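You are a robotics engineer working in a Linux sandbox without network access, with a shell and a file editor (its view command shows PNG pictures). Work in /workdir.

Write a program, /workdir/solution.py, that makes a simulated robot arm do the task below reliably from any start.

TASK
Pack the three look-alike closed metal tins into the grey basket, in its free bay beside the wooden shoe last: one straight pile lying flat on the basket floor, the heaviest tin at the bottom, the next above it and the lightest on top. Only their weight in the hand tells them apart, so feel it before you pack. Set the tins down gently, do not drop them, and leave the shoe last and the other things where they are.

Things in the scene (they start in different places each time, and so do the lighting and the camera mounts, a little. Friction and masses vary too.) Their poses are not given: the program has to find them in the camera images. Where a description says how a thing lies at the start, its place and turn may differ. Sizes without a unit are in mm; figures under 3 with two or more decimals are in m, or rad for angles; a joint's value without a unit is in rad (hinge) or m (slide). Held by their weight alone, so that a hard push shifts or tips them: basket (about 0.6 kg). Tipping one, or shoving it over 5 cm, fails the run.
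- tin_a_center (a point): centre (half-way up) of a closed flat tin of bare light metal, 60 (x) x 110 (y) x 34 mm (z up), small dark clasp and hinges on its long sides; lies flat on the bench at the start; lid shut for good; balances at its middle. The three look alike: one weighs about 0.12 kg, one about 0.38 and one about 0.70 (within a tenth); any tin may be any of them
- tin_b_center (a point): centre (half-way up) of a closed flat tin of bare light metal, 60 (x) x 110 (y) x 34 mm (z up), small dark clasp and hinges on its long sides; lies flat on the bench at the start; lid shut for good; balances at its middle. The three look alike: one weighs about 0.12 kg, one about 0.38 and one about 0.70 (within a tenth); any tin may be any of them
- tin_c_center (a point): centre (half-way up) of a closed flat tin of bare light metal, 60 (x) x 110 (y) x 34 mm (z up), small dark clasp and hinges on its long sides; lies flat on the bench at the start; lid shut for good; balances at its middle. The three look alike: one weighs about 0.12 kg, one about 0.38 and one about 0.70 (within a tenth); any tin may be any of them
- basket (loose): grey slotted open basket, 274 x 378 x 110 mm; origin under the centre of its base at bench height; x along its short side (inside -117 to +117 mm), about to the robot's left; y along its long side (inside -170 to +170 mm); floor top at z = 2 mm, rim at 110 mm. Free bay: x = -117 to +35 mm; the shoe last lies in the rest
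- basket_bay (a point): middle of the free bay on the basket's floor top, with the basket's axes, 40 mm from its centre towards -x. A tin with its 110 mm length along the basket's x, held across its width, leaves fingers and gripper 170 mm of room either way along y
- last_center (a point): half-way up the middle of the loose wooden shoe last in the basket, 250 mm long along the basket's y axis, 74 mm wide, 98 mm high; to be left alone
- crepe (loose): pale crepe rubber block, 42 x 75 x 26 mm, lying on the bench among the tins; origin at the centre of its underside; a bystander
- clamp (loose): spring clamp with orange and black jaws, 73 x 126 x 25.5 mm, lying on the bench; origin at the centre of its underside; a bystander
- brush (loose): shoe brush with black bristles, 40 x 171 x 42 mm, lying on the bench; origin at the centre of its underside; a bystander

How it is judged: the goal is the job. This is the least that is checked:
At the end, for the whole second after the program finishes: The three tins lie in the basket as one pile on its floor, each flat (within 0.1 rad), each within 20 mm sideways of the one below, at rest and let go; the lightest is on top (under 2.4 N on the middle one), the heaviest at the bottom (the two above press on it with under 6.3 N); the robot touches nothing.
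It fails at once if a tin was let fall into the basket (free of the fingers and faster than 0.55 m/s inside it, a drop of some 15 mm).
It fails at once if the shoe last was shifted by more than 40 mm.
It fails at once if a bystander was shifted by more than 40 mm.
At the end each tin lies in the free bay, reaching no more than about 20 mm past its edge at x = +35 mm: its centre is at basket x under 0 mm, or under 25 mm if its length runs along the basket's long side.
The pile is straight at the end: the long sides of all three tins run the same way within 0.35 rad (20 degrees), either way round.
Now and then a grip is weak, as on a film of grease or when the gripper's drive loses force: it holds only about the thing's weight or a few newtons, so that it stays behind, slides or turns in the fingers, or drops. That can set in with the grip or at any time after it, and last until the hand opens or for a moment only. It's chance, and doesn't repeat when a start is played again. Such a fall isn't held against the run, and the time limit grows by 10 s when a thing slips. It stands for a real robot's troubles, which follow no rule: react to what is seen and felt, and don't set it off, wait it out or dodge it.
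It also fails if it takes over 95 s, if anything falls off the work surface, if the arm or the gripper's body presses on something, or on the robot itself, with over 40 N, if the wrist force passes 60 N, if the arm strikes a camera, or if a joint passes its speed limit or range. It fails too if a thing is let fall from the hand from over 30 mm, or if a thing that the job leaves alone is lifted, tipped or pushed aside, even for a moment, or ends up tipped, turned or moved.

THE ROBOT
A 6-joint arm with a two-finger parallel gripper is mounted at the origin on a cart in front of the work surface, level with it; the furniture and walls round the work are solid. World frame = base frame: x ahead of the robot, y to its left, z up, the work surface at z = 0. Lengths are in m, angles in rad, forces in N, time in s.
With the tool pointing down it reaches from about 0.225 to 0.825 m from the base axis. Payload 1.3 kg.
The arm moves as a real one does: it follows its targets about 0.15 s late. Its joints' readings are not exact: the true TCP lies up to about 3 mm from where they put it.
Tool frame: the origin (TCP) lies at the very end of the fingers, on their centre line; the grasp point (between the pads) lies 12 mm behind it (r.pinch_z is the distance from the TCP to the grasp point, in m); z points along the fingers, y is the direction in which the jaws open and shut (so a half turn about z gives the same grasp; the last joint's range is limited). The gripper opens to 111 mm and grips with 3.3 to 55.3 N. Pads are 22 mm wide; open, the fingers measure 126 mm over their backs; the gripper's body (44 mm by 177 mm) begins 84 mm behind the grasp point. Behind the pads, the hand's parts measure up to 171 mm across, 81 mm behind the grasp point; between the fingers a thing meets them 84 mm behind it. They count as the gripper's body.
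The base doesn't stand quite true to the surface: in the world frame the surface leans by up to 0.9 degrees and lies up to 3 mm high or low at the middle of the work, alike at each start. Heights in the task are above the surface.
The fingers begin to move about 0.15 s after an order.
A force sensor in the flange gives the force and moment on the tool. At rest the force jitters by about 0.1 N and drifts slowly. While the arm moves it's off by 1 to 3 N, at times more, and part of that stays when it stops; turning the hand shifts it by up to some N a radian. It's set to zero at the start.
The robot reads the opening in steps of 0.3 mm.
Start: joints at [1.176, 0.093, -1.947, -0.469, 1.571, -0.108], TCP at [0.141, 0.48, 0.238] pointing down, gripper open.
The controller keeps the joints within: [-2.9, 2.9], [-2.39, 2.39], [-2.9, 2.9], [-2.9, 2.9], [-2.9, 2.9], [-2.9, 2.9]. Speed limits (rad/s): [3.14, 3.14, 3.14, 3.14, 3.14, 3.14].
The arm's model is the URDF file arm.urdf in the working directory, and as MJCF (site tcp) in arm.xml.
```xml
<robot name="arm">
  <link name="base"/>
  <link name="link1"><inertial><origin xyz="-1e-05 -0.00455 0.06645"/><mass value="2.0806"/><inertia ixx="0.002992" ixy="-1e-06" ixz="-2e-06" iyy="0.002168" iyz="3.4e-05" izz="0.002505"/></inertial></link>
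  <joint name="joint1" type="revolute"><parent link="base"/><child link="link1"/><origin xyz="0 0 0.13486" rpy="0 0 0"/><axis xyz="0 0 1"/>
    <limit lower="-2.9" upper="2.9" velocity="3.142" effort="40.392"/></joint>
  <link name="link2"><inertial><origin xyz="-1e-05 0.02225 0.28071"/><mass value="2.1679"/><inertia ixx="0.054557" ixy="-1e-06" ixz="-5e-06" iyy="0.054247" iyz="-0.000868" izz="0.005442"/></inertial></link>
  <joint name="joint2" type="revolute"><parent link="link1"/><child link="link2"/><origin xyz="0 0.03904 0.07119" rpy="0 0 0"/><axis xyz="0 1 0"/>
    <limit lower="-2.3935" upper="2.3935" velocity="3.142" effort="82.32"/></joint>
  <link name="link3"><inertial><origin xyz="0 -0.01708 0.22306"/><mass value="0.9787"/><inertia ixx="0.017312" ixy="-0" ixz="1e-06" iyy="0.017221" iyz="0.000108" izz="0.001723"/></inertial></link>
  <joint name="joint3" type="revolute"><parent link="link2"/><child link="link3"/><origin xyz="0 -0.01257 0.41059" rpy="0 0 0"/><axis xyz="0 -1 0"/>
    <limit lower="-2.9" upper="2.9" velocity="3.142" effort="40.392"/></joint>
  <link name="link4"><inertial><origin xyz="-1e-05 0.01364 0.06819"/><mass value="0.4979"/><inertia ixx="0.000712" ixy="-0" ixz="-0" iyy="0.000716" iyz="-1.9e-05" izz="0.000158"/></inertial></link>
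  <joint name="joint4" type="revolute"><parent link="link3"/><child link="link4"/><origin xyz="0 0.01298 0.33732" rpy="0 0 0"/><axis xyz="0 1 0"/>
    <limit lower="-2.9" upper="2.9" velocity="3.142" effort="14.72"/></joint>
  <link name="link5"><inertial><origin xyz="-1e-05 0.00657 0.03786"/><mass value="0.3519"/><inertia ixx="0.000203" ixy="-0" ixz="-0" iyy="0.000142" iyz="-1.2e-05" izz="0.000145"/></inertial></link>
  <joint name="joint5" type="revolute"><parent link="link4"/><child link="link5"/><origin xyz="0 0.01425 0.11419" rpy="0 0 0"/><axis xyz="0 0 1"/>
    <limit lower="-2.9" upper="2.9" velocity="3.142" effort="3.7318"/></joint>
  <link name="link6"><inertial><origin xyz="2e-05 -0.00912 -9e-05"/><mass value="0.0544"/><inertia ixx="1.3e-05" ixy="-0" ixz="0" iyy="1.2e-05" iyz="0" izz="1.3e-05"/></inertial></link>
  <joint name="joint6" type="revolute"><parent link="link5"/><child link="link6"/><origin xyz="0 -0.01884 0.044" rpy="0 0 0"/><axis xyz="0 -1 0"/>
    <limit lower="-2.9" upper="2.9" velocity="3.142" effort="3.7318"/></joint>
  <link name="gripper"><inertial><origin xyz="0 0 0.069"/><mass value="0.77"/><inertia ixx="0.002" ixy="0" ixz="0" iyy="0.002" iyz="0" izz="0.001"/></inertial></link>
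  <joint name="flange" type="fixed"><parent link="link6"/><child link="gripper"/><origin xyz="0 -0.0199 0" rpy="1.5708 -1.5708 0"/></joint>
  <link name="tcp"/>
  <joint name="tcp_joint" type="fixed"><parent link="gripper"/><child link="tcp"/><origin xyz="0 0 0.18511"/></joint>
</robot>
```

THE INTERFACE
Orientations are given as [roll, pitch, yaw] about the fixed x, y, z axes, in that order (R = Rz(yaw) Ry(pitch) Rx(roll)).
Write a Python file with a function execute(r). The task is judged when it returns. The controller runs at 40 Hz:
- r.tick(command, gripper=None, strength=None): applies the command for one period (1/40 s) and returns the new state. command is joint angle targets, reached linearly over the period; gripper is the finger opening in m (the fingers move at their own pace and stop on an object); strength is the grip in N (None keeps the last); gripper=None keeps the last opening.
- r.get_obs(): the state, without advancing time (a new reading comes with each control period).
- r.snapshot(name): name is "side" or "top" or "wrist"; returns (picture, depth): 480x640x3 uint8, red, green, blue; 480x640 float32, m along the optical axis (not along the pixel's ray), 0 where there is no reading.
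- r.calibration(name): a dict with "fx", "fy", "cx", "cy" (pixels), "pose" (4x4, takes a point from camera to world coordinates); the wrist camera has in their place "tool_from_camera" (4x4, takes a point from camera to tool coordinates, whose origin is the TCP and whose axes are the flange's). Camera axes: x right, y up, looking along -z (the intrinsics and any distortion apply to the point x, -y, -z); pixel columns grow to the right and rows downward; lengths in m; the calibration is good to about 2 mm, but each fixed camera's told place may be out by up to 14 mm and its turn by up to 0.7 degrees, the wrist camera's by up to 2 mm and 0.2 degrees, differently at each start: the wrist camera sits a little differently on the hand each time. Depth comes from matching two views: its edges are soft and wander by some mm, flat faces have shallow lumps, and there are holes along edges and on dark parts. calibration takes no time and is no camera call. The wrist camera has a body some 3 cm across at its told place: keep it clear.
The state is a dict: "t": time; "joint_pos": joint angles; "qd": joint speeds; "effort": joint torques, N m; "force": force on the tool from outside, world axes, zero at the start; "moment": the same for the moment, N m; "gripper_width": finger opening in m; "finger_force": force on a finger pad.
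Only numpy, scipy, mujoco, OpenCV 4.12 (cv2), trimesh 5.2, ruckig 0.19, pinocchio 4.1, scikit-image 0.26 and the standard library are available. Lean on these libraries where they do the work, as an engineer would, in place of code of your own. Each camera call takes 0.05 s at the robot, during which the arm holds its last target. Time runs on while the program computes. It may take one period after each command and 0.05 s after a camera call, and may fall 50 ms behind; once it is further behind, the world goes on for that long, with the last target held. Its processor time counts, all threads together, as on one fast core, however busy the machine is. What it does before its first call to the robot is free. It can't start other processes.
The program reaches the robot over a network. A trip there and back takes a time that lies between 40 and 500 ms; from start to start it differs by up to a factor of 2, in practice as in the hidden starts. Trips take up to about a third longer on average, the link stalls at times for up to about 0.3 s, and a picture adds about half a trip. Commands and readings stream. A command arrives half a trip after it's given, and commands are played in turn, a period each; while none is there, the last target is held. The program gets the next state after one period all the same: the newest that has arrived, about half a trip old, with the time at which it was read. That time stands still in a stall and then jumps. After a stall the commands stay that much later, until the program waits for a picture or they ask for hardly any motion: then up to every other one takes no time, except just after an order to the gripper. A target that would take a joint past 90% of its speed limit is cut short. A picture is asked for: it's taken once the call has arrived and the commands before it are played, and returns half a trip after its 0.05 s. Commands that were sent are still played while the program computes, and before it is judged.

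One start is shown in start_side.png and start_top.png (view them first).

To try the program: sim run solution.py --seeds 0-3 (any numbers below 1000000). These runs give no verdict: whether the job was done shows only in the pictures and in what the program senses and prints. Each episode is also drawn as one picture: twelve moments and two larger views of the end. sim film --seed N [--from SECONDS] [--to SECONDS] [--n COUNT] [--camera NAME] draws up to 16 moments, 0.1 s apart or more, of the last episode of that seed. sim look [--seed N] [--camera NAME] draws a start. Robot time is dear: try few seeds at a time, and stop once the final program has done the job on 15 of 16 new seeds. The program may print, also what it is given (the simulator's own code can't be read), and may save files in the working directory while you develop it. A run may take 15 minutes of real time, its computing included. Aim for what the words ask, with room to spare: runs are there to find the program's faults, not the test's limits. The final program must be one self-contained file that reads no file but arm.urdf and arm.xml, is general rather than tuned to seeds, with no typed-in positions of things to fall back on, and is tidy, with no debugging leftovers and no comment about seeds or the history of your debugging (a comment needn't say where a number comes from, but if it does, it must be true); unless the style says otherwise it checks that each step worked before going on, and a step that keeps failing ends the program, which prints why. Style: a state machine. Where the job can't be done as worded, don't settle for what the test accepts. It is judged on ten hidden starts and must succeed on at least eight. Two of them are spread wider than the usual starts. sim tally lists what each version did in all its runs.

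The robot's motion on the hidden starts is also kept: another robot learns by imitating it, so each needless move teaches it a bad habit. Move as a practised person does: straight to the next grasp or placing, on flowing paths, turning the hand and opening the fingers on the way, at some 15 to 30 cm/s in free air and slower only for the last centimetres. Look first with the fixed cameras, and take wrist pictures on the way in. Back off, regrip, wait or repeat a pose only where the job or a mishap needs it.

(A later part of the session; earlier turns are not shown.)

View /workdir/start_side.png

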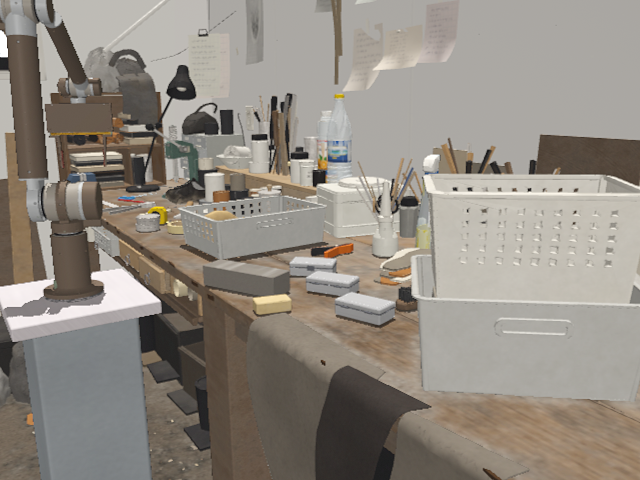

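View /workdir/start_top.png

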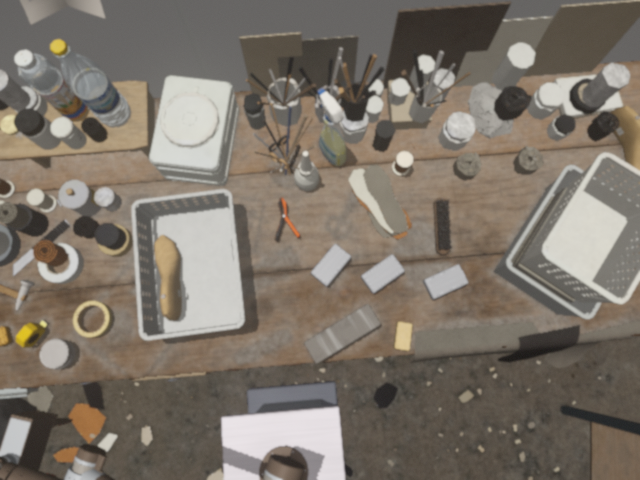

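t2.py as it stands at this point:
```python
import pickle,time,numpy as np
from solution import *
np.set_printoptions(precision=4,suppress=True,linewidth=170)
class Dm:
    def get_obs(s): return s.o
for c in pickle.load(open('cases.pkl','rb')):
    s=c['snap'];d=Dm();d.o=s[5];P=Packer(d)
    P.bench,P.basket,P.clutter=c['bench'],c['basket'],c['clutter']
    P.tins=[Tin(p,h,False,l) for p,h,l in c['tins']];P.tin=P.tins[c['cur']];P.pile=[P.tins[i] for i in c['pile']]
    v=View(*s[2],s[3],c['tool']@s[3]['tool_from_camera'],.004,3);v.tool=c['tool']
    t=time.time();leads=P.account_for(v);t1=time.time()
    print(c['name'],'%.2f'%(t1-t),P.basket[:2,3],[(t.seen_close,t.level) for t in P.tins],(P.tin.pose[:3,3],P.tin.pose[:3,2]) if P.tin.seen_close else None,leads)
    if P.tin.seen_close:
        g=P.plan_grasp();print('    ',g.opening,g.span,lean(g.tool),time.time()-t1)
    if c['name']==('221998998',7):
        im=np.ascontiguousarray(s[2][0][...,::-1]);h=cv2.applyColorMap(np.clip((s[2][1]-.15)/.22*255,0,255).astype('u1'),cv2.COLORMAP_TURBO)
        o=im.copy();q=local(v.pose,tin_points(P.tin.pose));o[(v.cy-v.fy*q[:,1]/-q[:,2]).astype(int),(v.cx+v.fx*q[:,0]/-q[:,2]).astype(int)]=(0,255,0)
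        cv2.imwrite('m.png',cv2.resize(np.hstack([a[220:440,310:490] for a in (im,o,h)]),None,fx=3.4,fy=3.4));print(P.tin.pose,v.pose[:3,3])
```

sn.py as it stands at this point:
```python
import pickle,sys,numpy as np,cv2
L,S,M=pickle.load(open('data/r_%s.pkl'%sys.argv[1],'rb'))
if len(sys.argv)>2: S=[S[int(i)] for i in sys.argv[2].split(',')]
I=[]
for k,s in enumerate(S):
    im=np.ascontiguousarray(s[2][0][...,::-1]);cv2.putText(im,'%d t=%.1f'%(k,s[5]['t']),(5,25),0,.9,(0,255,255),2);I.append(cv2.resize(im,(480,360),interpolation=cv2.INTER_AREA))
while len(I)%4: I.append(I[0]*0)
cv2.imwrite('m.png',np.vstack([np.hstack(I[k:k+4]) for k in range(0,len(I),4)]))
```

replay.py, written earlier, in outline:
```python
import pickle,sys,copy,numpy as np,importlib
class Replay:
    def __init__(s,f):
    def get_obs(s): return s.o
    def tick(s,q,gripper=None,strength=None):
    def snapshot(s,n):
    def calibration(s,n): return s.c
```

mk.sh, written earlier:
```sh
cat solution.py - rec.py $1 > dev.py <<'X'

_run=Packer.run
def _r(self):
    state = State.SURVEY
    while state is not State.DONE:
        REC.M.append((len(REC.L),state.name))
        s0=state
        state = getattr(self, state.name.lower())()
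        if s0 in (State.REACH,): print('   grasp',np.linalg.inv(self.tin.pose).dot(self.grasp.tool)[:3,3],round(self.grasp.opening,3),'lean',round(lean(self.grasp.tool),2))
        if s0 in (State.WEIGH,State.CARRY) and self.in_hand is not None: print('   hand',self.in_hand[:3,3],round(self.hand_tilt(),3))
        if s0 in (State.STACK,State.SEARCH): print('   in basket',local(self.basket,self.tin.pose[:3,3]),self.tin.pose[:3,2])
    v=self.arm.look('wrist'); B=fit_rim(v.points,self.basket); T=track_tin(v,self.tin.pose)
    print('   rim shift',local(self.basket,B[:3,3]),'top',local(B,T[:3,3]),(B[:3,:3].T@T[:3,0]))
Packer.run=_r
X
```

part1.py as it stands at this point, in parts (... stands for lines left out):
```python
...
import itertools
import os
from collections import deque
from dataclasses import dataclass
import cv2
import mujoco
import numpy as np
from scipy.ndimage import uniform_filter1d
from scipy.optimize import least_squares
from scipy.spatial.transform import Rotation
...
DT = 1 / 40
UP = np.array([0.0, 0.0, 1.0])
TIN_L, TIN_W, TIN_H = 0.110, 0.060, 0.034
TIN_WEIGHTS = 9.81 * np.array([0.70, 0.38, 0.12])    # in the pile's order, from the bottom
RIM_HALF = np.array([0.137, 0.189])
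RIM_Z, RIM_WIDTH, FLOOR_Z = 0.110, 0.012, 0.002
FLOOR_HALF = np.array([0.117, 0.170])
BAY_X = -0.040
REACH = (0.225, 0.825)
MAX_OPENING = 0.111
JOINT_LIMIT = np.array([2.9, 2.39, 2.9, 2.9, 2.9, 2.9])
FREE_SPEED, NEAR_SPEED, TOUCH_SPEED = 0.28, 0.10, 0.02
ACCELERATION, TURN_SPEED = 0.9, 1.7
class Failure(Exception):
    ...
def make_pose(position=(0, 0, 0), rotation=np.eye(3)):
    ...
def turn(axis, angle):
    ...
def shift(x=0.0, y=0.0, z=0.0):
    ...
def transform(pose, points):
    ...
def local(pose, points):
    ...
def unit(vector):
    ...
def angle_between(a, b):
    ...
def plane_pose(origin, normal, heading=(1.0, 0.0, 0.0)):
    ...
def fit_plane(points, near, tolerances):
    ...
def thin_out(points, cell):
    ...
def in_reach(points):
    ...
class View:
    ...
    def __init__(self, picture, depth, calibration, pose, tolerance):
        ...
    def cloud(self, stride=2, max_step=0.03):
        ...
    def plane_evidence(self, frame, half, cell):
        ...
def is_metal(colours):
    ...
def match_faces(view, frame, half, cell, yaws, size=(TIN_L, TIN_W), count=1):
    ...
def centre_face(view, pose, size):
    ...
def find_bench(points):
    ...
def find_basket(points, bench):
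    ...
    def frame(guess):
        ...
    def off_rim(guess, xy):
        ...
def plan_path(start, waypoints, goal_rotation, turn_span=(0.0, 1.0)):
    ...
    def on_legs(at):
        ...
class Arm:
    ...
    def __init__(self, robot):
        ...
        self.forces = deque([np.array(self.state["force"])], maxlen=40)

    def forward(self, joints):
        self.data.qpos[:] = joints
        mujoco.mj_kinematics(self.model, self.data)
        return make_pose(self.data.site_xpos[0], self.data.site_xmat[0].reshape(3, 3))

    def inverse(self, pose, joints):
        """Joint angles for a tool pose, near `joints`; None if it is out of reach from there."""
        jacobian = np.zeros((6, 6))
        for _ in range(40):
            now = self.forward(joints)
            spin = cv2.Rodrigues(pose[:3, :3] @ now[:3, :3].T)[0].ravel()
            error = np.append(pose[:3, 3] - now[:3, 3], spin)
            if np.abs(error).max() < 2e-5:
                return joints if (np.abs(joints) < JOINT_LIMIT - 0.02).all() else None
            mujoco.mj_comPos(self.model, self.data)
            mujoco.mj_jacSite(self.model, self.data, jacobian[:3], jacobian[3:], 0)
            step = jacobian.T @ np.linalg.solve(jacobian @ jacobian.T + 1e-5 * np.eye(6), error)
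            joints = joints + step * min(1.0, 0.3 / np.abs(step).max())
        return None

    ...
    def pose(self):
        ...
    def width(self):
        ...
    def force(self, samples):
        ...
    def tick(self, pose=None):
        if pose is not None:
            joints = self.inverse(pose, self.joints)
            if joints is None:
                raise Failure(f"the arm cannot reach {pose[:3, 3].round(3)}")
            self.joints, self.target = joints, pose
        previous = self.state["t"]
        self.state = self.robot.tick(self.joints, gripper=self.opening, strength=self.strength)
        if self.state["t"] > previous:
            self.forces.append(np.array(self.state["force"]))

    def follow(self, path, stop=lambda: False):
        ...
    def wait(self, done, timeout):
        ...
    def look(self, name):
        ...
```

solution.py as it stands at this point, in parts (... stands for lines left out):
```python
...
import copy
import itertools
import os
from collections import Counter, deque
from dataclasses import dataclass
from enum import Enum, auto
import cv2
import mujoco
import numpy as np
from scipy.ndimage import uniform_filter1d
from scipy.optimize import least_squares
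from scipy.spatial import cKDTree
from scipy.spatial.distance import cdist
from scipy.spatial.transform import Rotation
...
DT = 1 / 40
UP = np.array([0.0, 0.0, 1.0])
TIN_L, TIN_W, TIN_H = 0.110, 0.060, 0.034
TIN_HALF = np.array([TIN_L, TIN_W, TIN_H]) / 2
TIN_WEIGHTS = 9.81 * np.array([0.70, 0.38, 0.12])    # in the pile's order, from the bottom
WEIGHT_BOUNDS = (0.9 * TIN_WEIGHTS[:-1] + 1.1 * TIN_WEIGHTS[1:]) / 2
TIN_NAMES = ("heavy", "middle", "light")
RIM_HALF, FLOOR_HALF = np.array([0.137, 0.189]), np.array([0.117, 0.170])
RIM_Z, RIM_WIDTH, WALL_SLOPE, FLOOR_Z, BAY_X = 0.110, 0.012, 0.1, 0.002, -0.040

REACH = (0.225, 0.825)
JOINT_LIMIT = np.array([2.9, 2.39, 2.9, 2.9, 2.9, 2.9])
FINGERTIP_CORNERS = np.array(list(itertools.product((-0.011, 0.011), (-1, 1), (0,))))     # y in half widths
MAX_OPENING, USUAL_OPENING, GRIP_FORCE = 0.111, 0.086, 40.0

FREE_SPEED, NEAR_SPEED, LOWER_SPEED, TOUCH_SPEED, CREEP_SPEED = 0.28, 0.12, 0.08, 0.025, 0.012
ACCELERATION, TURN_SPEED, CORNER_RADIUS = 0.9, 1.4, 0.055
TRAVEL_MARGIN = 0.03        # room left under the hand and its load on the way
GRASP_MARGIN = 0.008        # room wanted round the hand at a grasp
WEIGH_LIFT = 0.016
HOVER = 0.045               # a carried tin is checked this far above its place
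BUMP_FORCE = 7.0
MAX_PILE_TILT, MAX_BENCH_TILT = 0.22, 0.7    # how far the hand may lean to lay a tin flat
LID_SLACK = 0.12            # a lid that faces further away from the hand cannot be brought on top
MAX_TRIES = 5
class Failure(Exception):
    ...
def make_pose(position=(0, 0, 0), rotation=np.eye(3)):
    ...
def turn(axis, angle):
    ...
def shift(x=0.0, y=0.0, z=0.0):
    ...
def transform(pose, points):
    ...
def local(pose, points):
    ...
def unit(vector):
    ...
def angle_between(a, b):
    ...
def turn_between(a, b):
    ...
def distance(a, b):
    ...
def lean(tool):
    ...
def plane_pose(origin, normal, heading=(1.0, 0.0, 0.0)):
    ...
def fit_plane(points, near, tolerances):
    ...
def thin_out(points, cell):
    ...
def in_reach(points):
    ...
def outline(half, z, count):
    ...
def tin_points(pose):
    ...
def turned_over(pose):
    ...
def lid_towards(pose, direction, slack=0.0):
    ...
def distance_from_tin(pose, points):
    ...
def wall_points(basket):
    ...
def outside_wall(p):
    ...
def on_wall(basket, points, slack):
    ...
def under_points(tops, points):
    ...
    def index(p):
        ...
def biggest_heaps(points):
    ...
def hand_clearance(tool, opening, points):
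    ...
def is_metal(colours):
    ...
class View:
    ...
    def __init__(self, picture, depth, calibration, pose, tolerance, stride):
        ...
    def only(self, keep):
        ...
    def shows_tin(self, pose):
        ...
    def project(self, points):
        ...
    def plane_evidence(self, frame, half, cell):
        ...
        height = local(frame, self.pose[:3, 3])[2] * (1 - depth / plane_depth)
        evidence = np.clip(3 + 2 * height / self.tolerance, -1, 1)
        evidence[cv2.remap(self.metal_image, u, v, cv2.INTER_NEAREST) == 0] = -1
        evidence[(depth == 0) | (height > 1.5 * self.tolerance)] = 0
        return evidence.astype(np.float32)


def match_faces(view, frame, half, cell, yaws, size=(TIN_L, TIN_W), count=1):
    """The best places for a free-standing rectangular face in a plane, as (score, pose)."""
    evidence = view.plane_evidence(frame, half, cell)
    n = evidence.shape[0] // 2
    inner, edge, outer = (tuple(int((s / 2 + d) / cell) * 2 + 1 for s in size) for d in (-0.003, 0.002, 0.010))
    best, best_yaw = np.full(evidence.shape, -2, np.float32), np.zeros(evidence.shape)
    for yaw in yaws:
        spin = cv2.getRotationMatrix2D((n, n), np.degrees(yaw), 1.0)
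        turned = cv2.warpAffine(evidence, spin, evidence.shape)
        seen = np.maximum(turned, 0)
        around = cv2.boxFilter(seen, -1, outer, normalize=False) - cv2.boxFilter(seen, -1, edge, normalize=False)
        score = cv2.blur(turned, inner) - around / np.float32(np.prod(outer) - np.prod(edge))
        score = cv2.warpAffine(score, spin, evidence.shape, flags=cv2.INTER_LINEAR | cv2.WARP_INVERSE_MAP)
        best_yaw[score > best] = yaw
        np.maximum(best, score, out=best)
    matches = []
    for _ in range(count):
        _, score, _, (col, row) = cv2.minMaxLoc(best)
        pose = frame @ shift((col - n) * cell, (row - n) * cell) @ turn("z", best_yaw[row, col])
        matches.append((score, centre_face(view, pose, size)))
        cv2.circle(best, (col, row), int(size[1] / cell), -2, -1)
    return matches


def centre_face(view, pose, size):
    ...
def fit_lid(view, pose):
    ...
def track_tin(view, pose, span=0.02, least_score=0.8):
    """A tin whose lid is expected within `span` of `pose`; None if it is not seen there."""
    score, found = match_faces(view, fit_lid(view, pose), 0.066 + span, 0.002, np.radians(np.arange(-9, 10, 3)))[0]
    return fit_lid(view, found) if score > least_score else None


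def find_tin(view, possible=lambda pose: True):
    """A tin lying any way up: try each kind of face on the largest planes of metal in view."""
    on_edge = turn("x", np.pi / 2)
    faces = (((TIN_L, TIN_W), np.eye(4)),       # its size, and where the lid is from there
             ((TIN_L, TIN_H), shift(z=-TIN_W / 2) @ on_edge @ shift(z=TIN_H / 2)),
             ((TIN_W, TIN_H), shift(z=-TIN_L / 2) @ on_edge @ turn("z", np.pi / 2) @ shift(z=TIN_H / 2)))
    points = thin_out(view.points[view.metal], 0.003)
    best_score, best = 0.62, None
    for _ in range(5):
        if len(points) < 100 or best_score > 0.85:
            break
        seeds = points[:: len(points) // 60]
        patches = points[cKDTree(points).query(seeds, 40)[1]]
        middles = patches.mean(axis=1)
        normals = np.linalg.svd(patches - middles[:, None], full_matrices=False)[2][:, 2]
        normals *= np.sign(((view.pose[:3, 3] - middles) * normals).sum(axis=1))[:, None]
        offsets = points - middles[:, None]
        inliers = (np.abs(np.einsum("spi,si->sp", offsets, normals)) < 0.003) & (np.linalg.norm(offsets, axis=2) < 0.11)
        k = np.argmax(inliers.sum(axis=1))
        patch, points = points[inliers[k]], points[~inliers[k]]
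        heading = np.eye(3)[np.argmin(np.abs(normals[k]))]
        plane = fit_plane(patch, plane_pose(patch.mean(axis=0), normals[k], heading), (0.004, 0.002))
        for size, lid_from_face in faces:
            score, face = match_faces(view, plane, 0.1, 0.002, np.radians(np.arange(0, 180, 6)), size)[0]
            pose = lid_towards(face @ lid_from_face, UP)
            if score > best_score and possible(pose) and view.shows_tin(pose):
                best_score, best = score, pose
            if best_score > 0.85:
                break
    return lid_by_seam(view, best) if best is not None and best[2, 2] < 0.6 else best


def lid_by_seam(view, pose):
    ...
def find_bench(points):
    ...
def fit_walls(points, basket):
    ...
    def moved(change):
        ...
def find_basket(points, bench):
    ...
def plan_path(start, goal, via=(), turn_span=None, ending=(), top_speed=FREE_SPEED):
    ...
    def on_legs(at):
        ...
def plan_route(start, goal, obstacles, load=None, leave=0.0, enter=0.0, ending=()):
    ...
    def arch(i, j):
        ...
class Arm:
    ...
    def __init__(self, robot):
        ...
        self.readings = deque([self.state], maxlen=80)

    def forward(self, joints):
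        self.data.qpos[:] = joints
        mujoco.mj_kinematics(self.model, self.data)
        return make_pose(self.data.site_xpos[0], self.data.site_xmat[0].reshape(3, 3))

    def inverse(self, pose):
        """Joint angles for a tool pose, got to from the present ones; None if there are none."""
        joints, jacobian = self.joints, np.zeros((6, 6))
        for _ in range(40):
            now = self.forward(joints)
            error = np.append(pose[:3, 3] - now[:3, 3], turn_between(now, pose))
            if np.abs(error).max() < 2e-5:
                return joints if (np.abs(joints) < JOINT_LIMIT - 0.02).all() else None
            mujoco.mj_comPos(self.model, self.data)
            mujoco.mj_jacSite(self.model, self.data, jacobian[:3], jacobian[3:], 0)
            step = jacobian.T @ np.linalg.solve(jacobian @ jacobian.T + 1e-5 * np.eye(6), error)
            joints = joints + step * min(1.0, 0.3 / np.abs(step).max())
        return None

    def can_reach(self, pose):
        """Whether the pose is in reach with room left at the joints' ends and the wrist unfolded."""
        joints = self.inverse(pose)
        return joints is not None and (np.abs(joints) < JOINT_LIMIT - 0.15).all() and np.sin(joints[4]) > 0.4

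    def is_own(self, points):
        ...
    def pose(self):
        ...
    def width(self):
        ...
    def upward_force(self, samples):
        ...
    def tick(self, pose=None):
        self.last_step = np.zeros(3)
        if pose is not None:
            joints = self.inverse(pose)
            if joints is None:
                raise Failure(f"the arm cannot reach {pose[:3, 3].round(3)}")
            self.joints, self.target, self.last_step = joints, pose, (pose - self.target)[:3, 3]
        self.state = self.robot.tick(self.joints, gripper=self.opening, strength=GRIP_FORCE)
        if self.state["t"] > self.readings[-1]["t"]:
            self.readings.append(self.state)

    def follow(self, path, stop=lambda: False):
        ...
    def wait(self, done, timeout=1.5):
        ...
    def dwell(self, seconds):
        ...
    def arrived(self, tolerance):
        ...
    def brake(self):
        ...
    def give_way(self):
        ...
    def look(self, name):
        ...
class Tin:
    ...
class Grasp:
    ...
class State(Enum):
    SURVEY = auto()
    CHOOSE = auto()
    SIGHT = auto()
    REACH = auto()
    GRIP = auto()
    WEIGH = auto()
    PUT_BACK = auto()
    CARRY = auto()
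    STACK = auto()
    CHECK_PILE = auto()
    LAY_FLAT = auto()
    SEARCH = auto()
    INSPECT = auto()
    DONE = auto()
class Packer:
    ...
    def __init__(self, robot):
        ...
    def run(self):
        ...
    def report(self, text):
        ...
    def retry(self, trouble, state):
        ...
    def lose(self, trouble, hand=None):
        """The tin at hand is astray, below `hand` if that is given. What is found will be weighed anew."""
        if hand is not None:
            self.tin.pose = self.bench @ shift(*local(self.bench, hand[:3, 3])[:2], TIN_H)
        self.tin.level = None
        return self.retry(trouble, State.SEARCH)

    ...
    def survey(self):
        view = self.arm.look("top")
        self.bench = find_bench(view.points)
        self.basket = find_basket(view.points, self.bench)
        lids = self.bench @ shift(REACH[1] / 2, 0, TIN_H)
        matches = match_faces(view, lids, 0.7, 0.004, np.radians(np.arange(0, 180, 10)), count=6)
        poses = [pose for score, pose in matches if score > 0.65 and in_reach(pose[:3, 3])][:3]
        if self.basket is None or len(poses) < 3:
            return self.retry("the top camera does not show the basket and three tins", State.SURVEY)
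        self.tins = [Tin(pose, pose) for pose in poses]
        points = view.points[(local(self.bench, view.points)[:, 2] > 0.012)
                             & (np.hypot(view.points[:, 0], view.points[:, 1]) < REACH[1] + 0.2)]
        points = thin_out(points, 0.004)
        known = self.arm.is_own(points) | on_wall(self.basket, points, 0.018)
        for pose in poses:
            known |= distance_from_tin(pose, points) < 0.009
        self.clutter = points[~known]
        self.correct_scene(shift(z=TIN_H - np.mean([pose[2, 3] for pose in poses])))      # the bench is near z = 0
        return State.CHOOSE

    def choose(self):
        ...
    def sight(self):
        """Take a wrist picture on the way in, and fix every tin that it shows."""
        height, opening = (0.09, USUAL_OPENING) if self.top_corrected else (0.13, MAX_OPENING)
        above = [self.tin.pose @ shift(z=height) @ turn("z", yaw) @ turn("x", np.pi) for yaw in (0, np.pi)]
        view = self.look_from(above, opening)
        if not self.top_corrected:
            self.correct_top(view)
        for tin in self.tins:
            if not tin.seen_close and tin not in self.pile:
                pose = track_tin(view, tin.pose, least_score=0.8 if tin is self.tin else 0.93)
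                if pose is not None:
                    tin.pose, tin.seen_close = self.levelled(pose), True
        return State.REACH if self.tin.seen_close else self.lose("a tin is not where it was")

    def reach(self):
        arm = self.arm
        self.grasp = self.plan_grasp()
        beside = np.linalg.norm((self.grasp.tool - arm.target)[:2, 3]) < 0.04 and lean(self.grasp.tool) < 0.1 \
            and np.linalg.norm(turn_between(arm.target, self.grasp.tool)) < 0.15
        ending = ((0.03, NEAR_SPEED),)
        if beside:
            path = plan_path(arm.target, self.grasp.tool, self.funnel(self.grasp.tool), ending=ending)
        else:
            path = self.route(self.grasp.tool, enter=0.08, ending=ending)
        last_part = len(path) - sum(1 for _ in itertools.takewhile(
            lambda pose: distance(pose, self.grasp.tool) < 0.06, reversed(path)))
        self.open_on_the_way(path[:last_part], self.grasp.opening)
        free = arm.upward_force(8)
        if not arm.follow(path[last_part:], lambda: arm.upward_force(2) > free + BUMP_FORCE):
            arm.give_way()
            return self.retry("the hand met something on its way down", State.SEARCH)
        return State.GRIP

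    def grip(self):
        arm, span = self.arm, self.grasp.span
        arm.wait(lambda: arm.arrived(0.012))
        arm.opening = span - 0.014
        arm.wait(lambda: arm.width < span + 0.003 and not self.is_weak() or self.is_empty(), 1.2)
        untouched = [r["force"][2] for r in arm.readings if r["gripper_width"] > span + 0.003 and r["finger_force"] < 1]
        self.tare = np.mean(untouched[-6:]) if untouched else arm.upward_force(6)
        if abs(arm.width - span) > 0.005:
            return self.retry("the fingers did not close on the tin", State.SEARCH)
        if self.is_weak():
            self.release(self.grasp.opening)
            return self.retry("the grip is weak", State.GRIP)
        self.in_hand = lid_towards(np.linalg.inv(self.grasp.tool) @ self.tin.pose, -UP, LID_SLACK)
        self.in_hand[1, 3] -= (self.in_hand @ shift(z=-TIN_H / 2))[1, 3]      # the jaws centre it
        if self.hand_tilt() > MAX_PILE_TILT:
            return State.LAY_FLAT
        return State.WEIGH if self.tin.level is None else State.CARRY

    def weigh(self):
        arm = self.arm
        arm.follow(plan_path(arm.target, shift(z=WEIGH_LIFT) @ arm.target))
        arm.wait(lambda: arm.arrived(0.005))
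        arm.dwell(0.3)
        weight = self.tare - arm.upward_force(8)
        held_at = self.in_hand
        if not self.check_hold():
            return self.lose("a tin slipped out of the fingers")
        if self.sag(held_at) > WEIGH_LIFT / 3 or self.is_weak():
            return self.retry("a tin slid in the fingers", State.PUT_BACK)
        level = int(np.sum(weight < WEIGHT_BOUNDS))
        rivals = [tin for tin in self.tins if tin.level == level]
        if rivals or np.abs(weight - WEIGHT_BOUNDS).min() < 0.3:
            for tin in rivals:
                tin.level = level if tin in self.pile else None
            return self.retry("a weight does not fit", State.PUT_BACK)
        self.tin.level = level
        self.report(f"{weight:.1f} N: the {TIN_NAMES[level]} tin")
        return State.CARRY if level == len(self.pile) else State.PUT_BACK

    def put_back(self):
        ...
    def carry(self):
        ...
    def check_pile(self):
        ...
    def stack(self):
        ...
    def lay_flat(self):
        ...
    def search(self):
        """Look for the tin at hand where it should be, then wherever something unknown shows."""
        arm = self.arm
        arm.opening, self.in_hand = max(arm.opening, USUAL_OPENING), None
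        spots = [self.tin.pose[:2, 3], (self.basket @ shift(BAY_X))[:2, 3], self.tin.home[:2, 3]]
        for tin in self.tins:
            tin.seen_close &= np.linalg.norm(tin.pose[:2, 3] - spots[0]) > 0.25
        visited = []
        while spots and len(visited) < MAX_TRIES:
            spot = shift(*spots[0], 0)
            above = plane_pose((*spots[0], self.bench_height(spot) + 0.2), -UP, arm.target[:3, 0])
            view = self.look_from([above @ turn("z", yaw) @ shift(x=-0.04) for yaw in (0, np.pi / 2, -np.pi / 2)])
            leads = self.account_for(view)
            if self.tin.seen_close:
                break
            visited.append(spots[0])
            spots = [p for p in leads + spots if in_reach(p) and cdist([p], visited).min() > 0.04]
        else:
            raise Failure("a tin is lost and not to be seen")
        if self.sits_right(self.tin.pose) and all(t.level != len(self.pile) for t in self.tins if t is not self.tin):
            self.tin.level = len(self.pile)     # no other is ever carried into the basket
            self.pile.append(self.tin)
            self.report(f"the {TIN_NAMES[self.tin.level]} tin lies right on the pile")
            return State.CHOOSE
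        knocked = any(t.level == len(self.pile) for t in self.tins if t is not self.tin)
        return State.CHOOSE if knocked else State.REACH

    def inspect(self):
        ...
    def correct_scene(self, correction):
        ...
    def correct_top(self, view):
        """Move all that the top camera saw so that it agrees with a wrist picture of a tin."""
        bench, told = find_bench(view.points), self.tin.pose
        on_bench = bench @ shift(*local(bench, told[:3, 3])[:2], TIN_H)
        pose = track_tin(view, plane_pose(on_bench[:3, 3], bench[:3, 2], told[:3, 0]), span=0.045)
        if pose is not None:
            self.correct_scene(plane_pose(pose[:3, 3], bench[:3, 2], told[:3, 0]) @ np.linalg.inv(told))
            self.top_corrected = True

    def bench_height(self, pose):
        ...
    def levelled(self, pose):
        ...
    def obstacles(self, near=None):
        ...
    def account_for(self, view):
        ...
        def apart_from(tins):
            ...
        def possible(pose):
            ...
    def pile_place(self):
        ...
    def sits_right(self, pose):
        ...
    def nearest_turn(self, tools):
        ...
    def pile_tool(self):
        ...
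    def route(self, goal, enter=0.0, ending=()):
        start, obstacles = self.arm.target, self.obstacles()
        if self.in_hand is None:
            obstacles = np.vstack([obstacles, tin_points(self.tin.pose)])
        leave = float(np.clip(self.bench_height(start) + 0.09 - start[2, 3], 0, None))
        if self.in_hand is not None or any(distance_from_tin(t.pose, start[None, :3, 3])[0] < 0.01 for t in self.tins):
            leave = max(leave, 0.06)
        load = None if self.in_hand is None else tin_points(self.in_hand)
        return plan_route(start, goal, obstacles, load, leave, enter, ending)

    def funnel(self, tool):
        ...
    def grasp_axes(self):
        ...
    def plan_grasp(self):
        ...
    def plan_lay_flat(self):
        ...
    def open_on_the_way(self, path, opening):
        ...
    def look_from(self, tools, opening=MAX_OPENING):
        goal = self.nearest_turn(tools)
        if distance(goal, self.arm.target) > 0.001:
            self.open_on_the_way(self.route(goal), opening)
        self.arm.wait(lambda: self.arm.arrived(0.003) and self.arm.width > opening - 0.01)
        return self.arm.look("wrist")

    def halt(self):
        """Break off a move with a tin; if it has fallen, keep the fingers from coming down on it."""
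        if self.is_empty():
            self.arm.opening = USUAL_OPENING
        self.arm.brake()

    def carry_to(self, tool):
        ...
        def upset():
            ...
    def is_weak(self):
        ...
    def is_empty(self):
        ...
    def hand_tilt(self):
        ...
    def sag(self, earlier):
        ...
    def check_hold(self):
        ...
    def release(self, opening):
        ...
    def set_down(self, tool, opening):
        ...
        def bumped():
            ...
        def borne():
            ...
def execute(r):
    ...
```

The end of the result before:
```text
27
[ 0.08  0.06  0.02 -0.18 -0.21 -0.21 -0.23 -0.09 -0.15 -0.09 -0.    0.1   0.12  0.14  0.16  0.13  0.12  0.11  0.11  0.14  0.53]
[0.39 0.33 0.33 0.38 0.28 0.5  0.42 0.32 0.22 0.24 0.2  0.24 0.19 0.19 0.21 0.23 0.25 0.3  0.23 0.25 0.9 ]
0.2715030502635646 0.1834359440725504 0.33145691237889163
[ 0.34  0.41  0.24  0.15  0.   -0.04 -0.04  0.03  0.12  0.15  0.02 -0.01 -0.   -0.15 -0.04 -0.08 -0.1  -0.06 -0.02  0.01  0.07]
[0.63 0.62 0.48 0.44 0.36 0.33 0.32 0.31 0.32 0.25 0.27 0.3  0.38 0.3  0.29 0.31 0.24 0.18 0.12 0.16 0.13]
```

```bash
cd /workdir; python3 - <<'E'
s=open('solution.py').read()
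def rep(a,b):
    global s
    assert s.count(a)==1,(s.count(a),a)
    s=s.replace(a,b)
def span(a,b,new):
    global s
    assert s.count(a)==1,a
    i=s.index(a);j=s.index(b,i)
    s=s[:i]+new+s[j:]
rep("np.mean(untouched[-6:])","np.median(untouched[-10:])")
# face search limited to a span
rep('''def match_faces(view, frame, half, cell, yaws, size=(TIN_L, TIN_W), count=1):
    """The best places for a free-standing rectangular face in a plane, as (score, pose)."""
    evidence = view.plane_evidence(frame, half, cell)''','''def match_faces(view, frame, span, cell, yaws, size=(TIN_L, TIN_W), count=1):
    """The best places within `span` for a free-standing rectangular face in a plane, as (score, pose)."""
    evidence = view.plane_evidence(frame, span + size[0] / 2 + 0.012, cell)''')
rep('''    matches = []
''','''    remoteness = np.hypot(*np.ogrid[-n:n + 1, -n:n + 1]) * cell / span
    best = np.where(remoteness < 1, best - 0.03 * remoteness ** 2, -2).astype(np.float32)
    matches = []
''')
rep("fit_lid(view, pose), 0.066 + span,","fit_lid(view, pose), span,")
rep("match_faces(view, plane, 0.1,","match_faces(view, plane, 0.04,")
rep("match_faces(view, lids, 0.7,","match_faces(view, lids, 0.65,")
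# pacing
rep("ACCELERATION, TURN_SPEED, CORNER_RADIUS = 0.9, 1.4, 0.055","ACCELERATION, TURN_SPEED, JOINT_SPEED, CORNER_RADIUS = 0.9, 1.4, 1.6, 0.055")
rep('''    def inverse(self, pose):
        """Joint angles for a tool pose, got to from the present ones; None if there are none."""
        joints, jacobian = self.joints, np.zeros((6, 6))''','''    def inverse(self, pose, joints):
        """Joint angles for a tool pose, got to from `joints`; None if there are none."""
        jacobian = np.zeros((6, 6))''')
rep('''    def can_reach(self''','''    def solve(self, pose, joints):
        joints = self.inverse(pose, joints)
        if joints is None:
            raise Failure(f"the arm cannot reach {pose[:3, 3].round(3)}")
        return joints

    def pace(self, path):
        """The path, slowed wherever a joint would turn too fast."""
        joints = [self.joints]
        for pose in path:
            joints.append(self.solve(pose, joints[-1]))
        periods = np.maximum(np.abs(np.diff(joints, axis=0)).max(axis=1) / (JOINT_SPEED * DT), 1)
        if periods.max() == 1:
            return path
        times = np.append(0, np.cumsum(periods))
        ticks = np.arange(1, times[-1] + 1)
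        return [self.forward(q) for q in np.column_stack([np.interp(ticks, times, q) for q in np.transpose(joints)])]

    def can_reach(self''')
rep("        joints = self.inverse(pose)\n        return","        joints = self.inverse(pose, self.joints)\n        return")
span("            joints = self.inverse(pose)\n","        self.state = self.robot.tick",'''            self.last_step = (pose - self.target)[:3, 3]
            self.joints, self.target = self.solve(pose, self.joints), pose
''')
rep("return plan_route(start, goal, obstacles, load, leave, enter, ending)","return self.arm.pace(plan_route(start, goal, obstacles, load, leave, enter, ending))")
# search
rep('''        self.tin.level = None
        return self.retry(trouble''','''        for tin in self.tins:      # it may have struck those near it
            tin.seen_close &= distance(tin.pose, self.tin.pose) > 0.2
        self.tin.level = None
        return self.retry(trouble''')
span("        spots = [self.tin.pose[:2, 3]","        if self.sits_right(self.tin.pose) and",'''        leads = self.account_for(self.look_over(self.tin.pose[:2, 3], past_wall=False))
        leads += [self.tin.pose[:2, 3], (self.basket @ shift(BAY_X))[:2, 3], self.tin.home[:2, 3]]
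        visited = []
        while not self.tin.seen_close:
            leads = [p for p in leads if in_reach(p) and all(np.linalg.norm(p - q) > 0.03 for q in visited)]
            if not leads or len(visited) == MAX_TRIES:
                raise Failure("a tin is lost and not to be seen")
            visited.append(leads[0])
            leads = self.account_for(self.look_over(leads[0], past_wall=True)) + leads
''')
rep("        arm = self.arm\n        arm.opening, self.in_hand = max(arm.opening, USUAL_OPENING), None\n","        self.arm.opening, self.in_hand = max(self.arm.opening, USUAL_OPENING), None\n")
rep('''    def halt(self):''','''    def look_over(self, spot, past_wall):
        """A wrist picture from high over a spot; if asked, from where the basket's wall does not hide it."""
        spot = np.append(spot, self.bench_height(shift(*spot)))
        p = local(self.basket, spot)
        gap, side = outside_wall(p[None])[0], np.argmax(np.abs(p[:2]) - FLOOR_HALF)
        away = self.basket[:3, side] * np.sign(p[side] * gap) * (past_wall and abs(gap) < 0.08)
        above = plane_pose(spot + 0.2 * UP + 0.04 * away, -UP, self.arm.target[:3, 0])
        tools = [above @ turn("z", yaw) @ shift(x=-0.05) for yaw in np.radians([0, 45, -45, 90, -90, 135, -135])]
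        return self.look_from([tool for tool in tools if tool[:3, 0] @ away > -0.3])

    def halt(self):''')
rep('''        if not self.top_corrected:
            self.correct_top(view)
''','''        if not self.top_corrected and not self.correct_top(view):
            return self.retry("the wrist camera does not show the first tin", State.SIGHT)
''')
rep('''            self.top_corrected = True
''','''            self.top_corrected = True
        return self.top_corrected
''')
open('solution.py','w').write(s)
E
OMP_NUM_THREADS=1 python3 t2.py | cut -c1-200
mkinj(){ sh mk.sh inj.py; echo "PLAN=$2" >> dev.py; mv dev.py $1; }
mkinj devA.py "{0:(-.20,9),1:(-.10,9)}"; mkinj devB.py "{0:(-.145,9),1:(-.16,9)}";  mkinj devC.py "{1:(-.23,9),2:(-.155,9)}"
sim run devA.py --seeds 12 >a.txt & sim run devB.py --seeds 14 >b.txt & sim run devC.py --seeds 15 >c.txt; wait; cat a.txt b.txt c.txt | grep -v hand.\\[
```

```text
('221998998', 5) 0.26 [0.537  0.2319] [(False, 0), (False, None), (False, 1)] None []
('221998998', 6) 0.12 [0.5378 0.2302] [(False, 0), (False, None), (False, 1)] None []
('221998998', 7) 0.26 [0.5346 0.2316] [(True, 0), (False, None), (True, 1)] (array([0.4874, 0.0221, 0.0558]), array([-0.2936, -0.9552,  0.0381])) [array([0.4966, 0.0477])]
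     0.086 0.06 0.6000142993627303 0.06114768981933594
[[ 0.0154 -0.9558 -0.2936  0.4874]
 [ 0.0352  0.294  -0.9552  0.0221]
 [ 0.9993  0.0044  0.0381  0.0558]
 [ 0.      0.      0.      1.    ]] [0.6465 0.061  0.3352]
('221998998', 8) 0.09 [0.5341 0.2314] [(True, 0), (False, None), (True, 1)] (array([ 0.612 , -0.2243,  0.0329]), array([-0.0145, -0.0063,  0.9999])) [array([ 0.6174, -0.219 ])]
     0.086 0.06 0.015816527834208133 0.00714111328125
('221998998', 9) 0.08 [0.5341 0.2314] [(True, 0), (False, None), (True, 1)] (array([ 0.6111, -0.2209,  0.0324]), array([-0.0145, -0.0063,  0.9999])) [array([ 0.6108, -0.2204])]
     0.086 0.06 0.015816527834208133 0.006779193878173828
('221998998', 10) 0.11 [0.5341 0.2314] [(False, 0), (False, None), (True, 1)] None []
('222022922', 7) 0.46 [0.4936 0.2193] [(False, 0), (False, 2), (True, None)] None [array([0.4474, 0.0397]), array([0.525 , 0.1075])]
('222022922', 10) 0.07 [0.4923 0.2213] [(False, 0), (False, 2), (True, 1)] (array([0.452 , 0.0438, 0.0335]), array([-0.0101, -0.0087,  0.9999])) [array([0.4575, 0.0507])]
     0.06999999999999999 0.06 0.013346817778419508 0.07632327079772949
('222022922', 12) 0.11 [0.4941 0.2235] [(False, 0), (False, 2), (True, 1)] (array([0.4875, 0.1708, 0.0661]), array([ 0.8682, -0.4959,  0.0184])) [array([0.4775, 0.185 ])]
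     0.06 0.034 0.018404646608896787 0.025953054428100586
('222022922', 13) 0.07 [0.4927 0.2258] [(False, 0), (False, 2), (True, 1)] (array([ 0.5314, -0.0965,  0.0326]), array([-0.0101, -0.0087,  0.9999])) [array([ 0.5373, -0.0904])]
     0.086 0.06 0.013346817778419508 0.0059299468994140625
seed 12: ran (18.07 s, 1.64 s of it while the program computed)
  peaks (forces smoothed over 0.04 s; joint_speed as a share of its limit): {'wrist_N': 8.76, 'joint_speed': 0.45}
  printed:
       grasp [ 0.     0.    -0.026] 0.086 lean 0.01
      6.8 s  7.2 N: the heavy tin
       INJECT [-0.195   0.009   0.1457] 7.5833
      8.3 s  a tin slipped out of the fingers
    Stopped: a tin is lost and not to be seen.
    data/r_222484996.pkl
seed 12 drawn, picture: /workdir/pics/film_21_12.png
1 run
seed 14: ran (58.47 s, 1.58 s of it while the program computed)
  peaks (forces smoothed over 0.04 s; joint_speed as a share of its limit): {'wrist_N': 8.47, 'joint_speed': 0.52}
  printed:
       grasp [ 0.    -0.    -0.026] 0.086 lean 0.02
      7.0 s  4.0 N: the middle tin
       grasp [ 0.     0.    -0.026] 0.086 lean 0.02
     13.4 s  7.1 N: the heavy tin
       INJECT [-0.1415 -0.006   0.1504] 14.7667
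     15.5 s  a tin slipped out of the fingers
       in basket [-0.0225  0.0024  0.0347] [-0.01   -0.0118  0.9999]
       grasp [-0.    -0.    -0.026] 0.086 lean 0.02
     20.6 s  7.3 N: the heavy tin
     23.6 s  the heavy tin is packed
       in basket [-0.04   -0.0011  0.034 ] [-0.01   -0.0118  0.9999]
       grasp [ 0.    -0.    -0.026] 0.086 lean 0.02
       INJECT [-0.158   0.0209  0.1492] 27.3
     27.9 s  a tin slipped out of the fingers
       in basket [-0.214   0.0522  0.0533] [ 0.2508 -0.968   0.0028]
       grasp [-0.0074 -0.     -0.0221] 0.086 lean 0.6
     36.2 s  a tin was laid down on the bench
       in basket [-0.4114 -0.0217  0.0342] [-0.01   -0.0118  0.9999]
       grasp [-0.    -0.    -0.026] 0.086 lean 0.02
     41.6 s  4.5 N: the middle tin
     45.6 s  the middle tin is packed
       in basket [-0.0423 -0.0045  0.0684] [-0.01   -0.0118  0.9999]
       grasp [ 0.     0.    -0.026] 0.086 lean 0.02
     51.1 s  1.7 N: the light tin
     55.2 s  the light tin is packed
       in basket [-0.042  -0.0048  0.1025] [-0.01   -0.0118  0.9999]
     56.7 s  the pile is complete
       rim shift [0.0006 0.0012 0.    ] top [-0.0423 -0.0084  0.1028] [ 1.     -0.0027 -0.0003]
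    data/r_222553336.pkl
seed 14 drawn, picture: /workdir/pics/film_20_14.png
1 run
seed 15: ran (54.68 s, 1.42 s of it while the program computed)
  peaks (forces smoothed over 0.04 s; joint_speed as a share of its limit): {'wrist_N': 8.51, 'joint_speed': 0.31}
  printed:
       grasp [-0.     0.    -0.026] 0.086 lean 0.01
      7.3 s  3.7 N: the middle tin
       grasp [ 0.     0.    -0.026] 0.086 lean 0.01
     13.2 s  7.4 N: the heavy tin
     17.1 s  the heavy tin is packed
       in basket [-0.0398 -0.0012  0.0364] [-0.0109 -0.0025  0.9999]
       grasp [-0.    -0.    -0.026] 0.086 lean 0.01
     20.5 s  a tin slipped out of the fingers
       in basket [-0.2939  0.1649  0.0339] [-0.0109 -0.0025  0.9999]
       grasp [-0.     0.    -0.026] 0.086 lean 0.01
     24.8 s  4.1 N: the middle tin
       INJECT [-0.2268  0.1196  0.1355] 25.475
     26.1 s  a tin slipped out of the fingers
       in basket [-0.183   0.1019  0.0337] [-0.0109 -0.0025  0.9999]
       grasp [-0.008 -0.    -0.026] 0.086 lean 0.01
     30.5 s  4.2 N: the middle tin
     35.1 s  the middle tin is packed
       in basket [-0.04   -0.0006  0.0703] [-0.0109 -0.0025  0.9999]
       grasp [ 0.    -0.    -0.026] 0.086 lean 0.01
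     41.0 s  1.4 N: the light tin
       INJECT [-0.1541  0.025   0.1493] 42.95
     43.6 s  a tin slipped out of the fingers
       in basket [-0.0385 -0.0212  0.1048] [-0.0109 -0.0025  0.9999]
       grasp [-0.     0.    -0.026] 0.086 lean 0.01
     47.8 s  1.4 N: the light tin
     51.7 s  the light tin is packed
       in basket [-0.0406 -0.0036  0.1043] [-0.0109 -0.0025  0.9999]
     53.1 s  the pile is complete
       rim shift [-0.0002  0.0009 -0.    ] top [-0.0407 -0.0043  0.1046] [0.9998 0.0186 0.0064]
    data/r_222573192.pkl
seed 15 drawn, picture: /workdir/pics/film_22_15.png
1 run
```

```bash
cd /workdir; python3 sn.py 222484996; cat > t3.py <<'E'
from replay import *
import solution as S
from solution import *
f=sys.argv[1];R=Replay(f)
af=Packer.account_for
def hook(self,view):
    print('view',R.k-1,local(self.basket,view.pose[:3,3]));l=af(self,view);print('  leads',[local(self.basket,np.r_[p,0]) for p in l]);return l
Packer.account_for=hook
mf=S.match_faces
def m(view,frame,span,cell,yaws,size=(TIN_L,TIN_W),count=1):
    r=mf(view,frame,span,cell,yaws,size,count)
    if len(yaws)==30 and r[0][0]>.35: print('    ',size,round(r[0][0],2),r[0][1][:3,3],r[0][1][:3,2])
    return r
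S.match_faces=m
st=View.shows_tin
def s_(self,pose):
    r=st(self,pose);print('     shows',r);return r
View.shows_tin=s_
execute(R)
E
python3 t3.py 222484996
```

View /workdir/m.png

```text
  6.8 s  7.2 N: the heavy tin
  8.3 s  a tin slipped out of the fingers
view 3 [-0.0863 -0.0279  0.3623]
     (0.11, 0.06) 0.38 [ 0.6661 -0.2129  0.0347] [-0.0159  0.0185  0.9997]
     (0.11, 0.034) 0.46 [ 0.7    -0.1912  0.0348] [-0.0159  0.0185  0.9997]
     (0.06, 0.034) 0.79 [ 0.6878 -0.1891  0.0346] [-0.0159  0.0185  0.9997]
     (0.06, 0.034) 0.5 [0.5986 0.0517 0.1113] [-0.0101 -0.0253  0.9996]
     (0.11, 0.034) 0.72 [ 0.6514 -0.1942  0.0227] [-0.6941  0.7192 -0.03  ]
     shows False
     (0.06, 0.034) 0.89 [ 0.6638 -0.1822  0.0238] [-0.6941  0.7192 -0.03  ]
     shows False
     (0.06, 0.034) 1.0 [0.6235 0.0898 0.0459] [0.0794 0.9866 0.1425]
     shows False
  leads [array([-0.1493, -0.0131, -0.0027])]
view 4 [-0.2058 -0.048   0.3658]
     (0.11, 0.06) 0.61 [ 0.6679 -0.2163  0.0335] [-0.0197  0.0008  0.9998]
     (0.11, 0.034) 0.73 [ 0.6591 -0.2108  0.0333] [-0.0197  0.0008  0.9998]
     (0.06, 0.034) 0.72 [ 0.6551 -0.2211  0.0332] [-0.0197  0.0008  0.9998]
     (0.06, 0.034) 0.52 [0.5993 0.049  0.1113] [-0.0072 -0.046   0.9989]
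     (0.11, 0.06) 0.58 [ 0.6493 -0.1975  0.0256] [-0.7049  0.7085 -0.0357]
     (0.11, 0.034) 0.87 [ 0.6494 -0.1974  0.0251] [-0.7049  0.7085 -0.0357]
     shows False
     (0.06, 0.034) 0.73 [ 0.6626 -0.1842  0.0264] [-0.7049  0.7085 -0.0357]
     shows False
     (0.11, 0.06) 0.83 [0.6001 0.0388 0.0842] [-0.0962 -0.9953 -0.0117]
     shows False
     (0.11, 0.034) 0.52 [0.6061 0.0383 0.0833] [-0.0962 -0.9953 -0.0117]
     (0.06, 0.034) 0.58 [0.6003 0.0393 0.0476] [-0.0962 -0.9953 -0.0117]
  leads [array([-0.1498, -0.0108, -0.0027])]
view 5 [-0.0941 -0.0352  0.3652]
     (0.06, 0.034) 0.46 [0.5986 0.0507 0.1108] [-0.0094 -0.0035  0.9999]
  leads [array([-0.1495, -0.0095, -0.0027])]
view 6 [-0.016  -0.0306  0.3641]
     (0.06, 0.034) 0.99 [0.6228 0.0927 0.0457] [0.0805 0.9891 0.1232]
     shows False
     (0.06, 0.034) 0.4 [0.5979 0.054  0.1093] [-0.0079 -0.0193  0.9998]
  leads [array([-0.148 , -0.0099, -0.0027]), array([-0.1082, -0.0319, -0.0033])]
view 7 [-0.0861 -0.0658  0.3644]
     (0.06, 0.034) 0.46 [0.5995 0.0528 0.1108] [-0.0044 -0.0068  1.    ]
     (0.06, 0.034) 0.84 [0.6232 0.091  0.0445] [0.08   0.989  0.1244]
     shows False
  leads [array([-0.1487, -0.0118, -0.0027])]
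view 8 [-0.2982 -0.0169  0.364 ]
     (0.11, 0.06) 0.95 [0.5986 0.0395 0.065 ] [-0.0881 -0.9961 -0.0061]
     shows False
     (0.11, 0.034) 0.62 [0.5921 0.0401 0.0648] [-0.0881 -0.9961 -0.0061]
     (0.06, 0.034) 0.74 [0.5988 0.0393 0.1013] [-0.0881 -0.9961 -0.0061]
     shows False
     (0.11, 0.034) 0.37 [ 0.6569 -0.2114  0.0349] [-0.0322 -0.0073  0.9995]
     (0.06, 0.034) 0.74 [ 0.6419 -0.2299  0.0343] [-0.0322 -0.0073  0.9995]
     (0.06, 0.034) 0.75 [ 0.5166 -0.339   0.0317] [-0.0184  0.0798  0.9966]
     (0.11, 0.06) 0.48 [ 0.6533 -0.1939  0.0287] [-0.7096  0.7046 -0.0037]
     (0.11, 0.034) 0.49 [ 0.6456 -0.2017  0.0238] [-0.7096  0.7046 -0.0037]
     (0.06, 0.034) 0.7 [ 0.6353 -0.212   0.0258] [-0.7096  0.7046 -0.0037]
     shows False
     (0.06, 0.034) 0.62 [0.599  0.0481 0.1126] [-0.0014  0.0093  1.    ]
     shows False
  leads [array([-0.1491, -0.0108, -0.0027])]
Stopped: a tin is lost and not to be seen.
```

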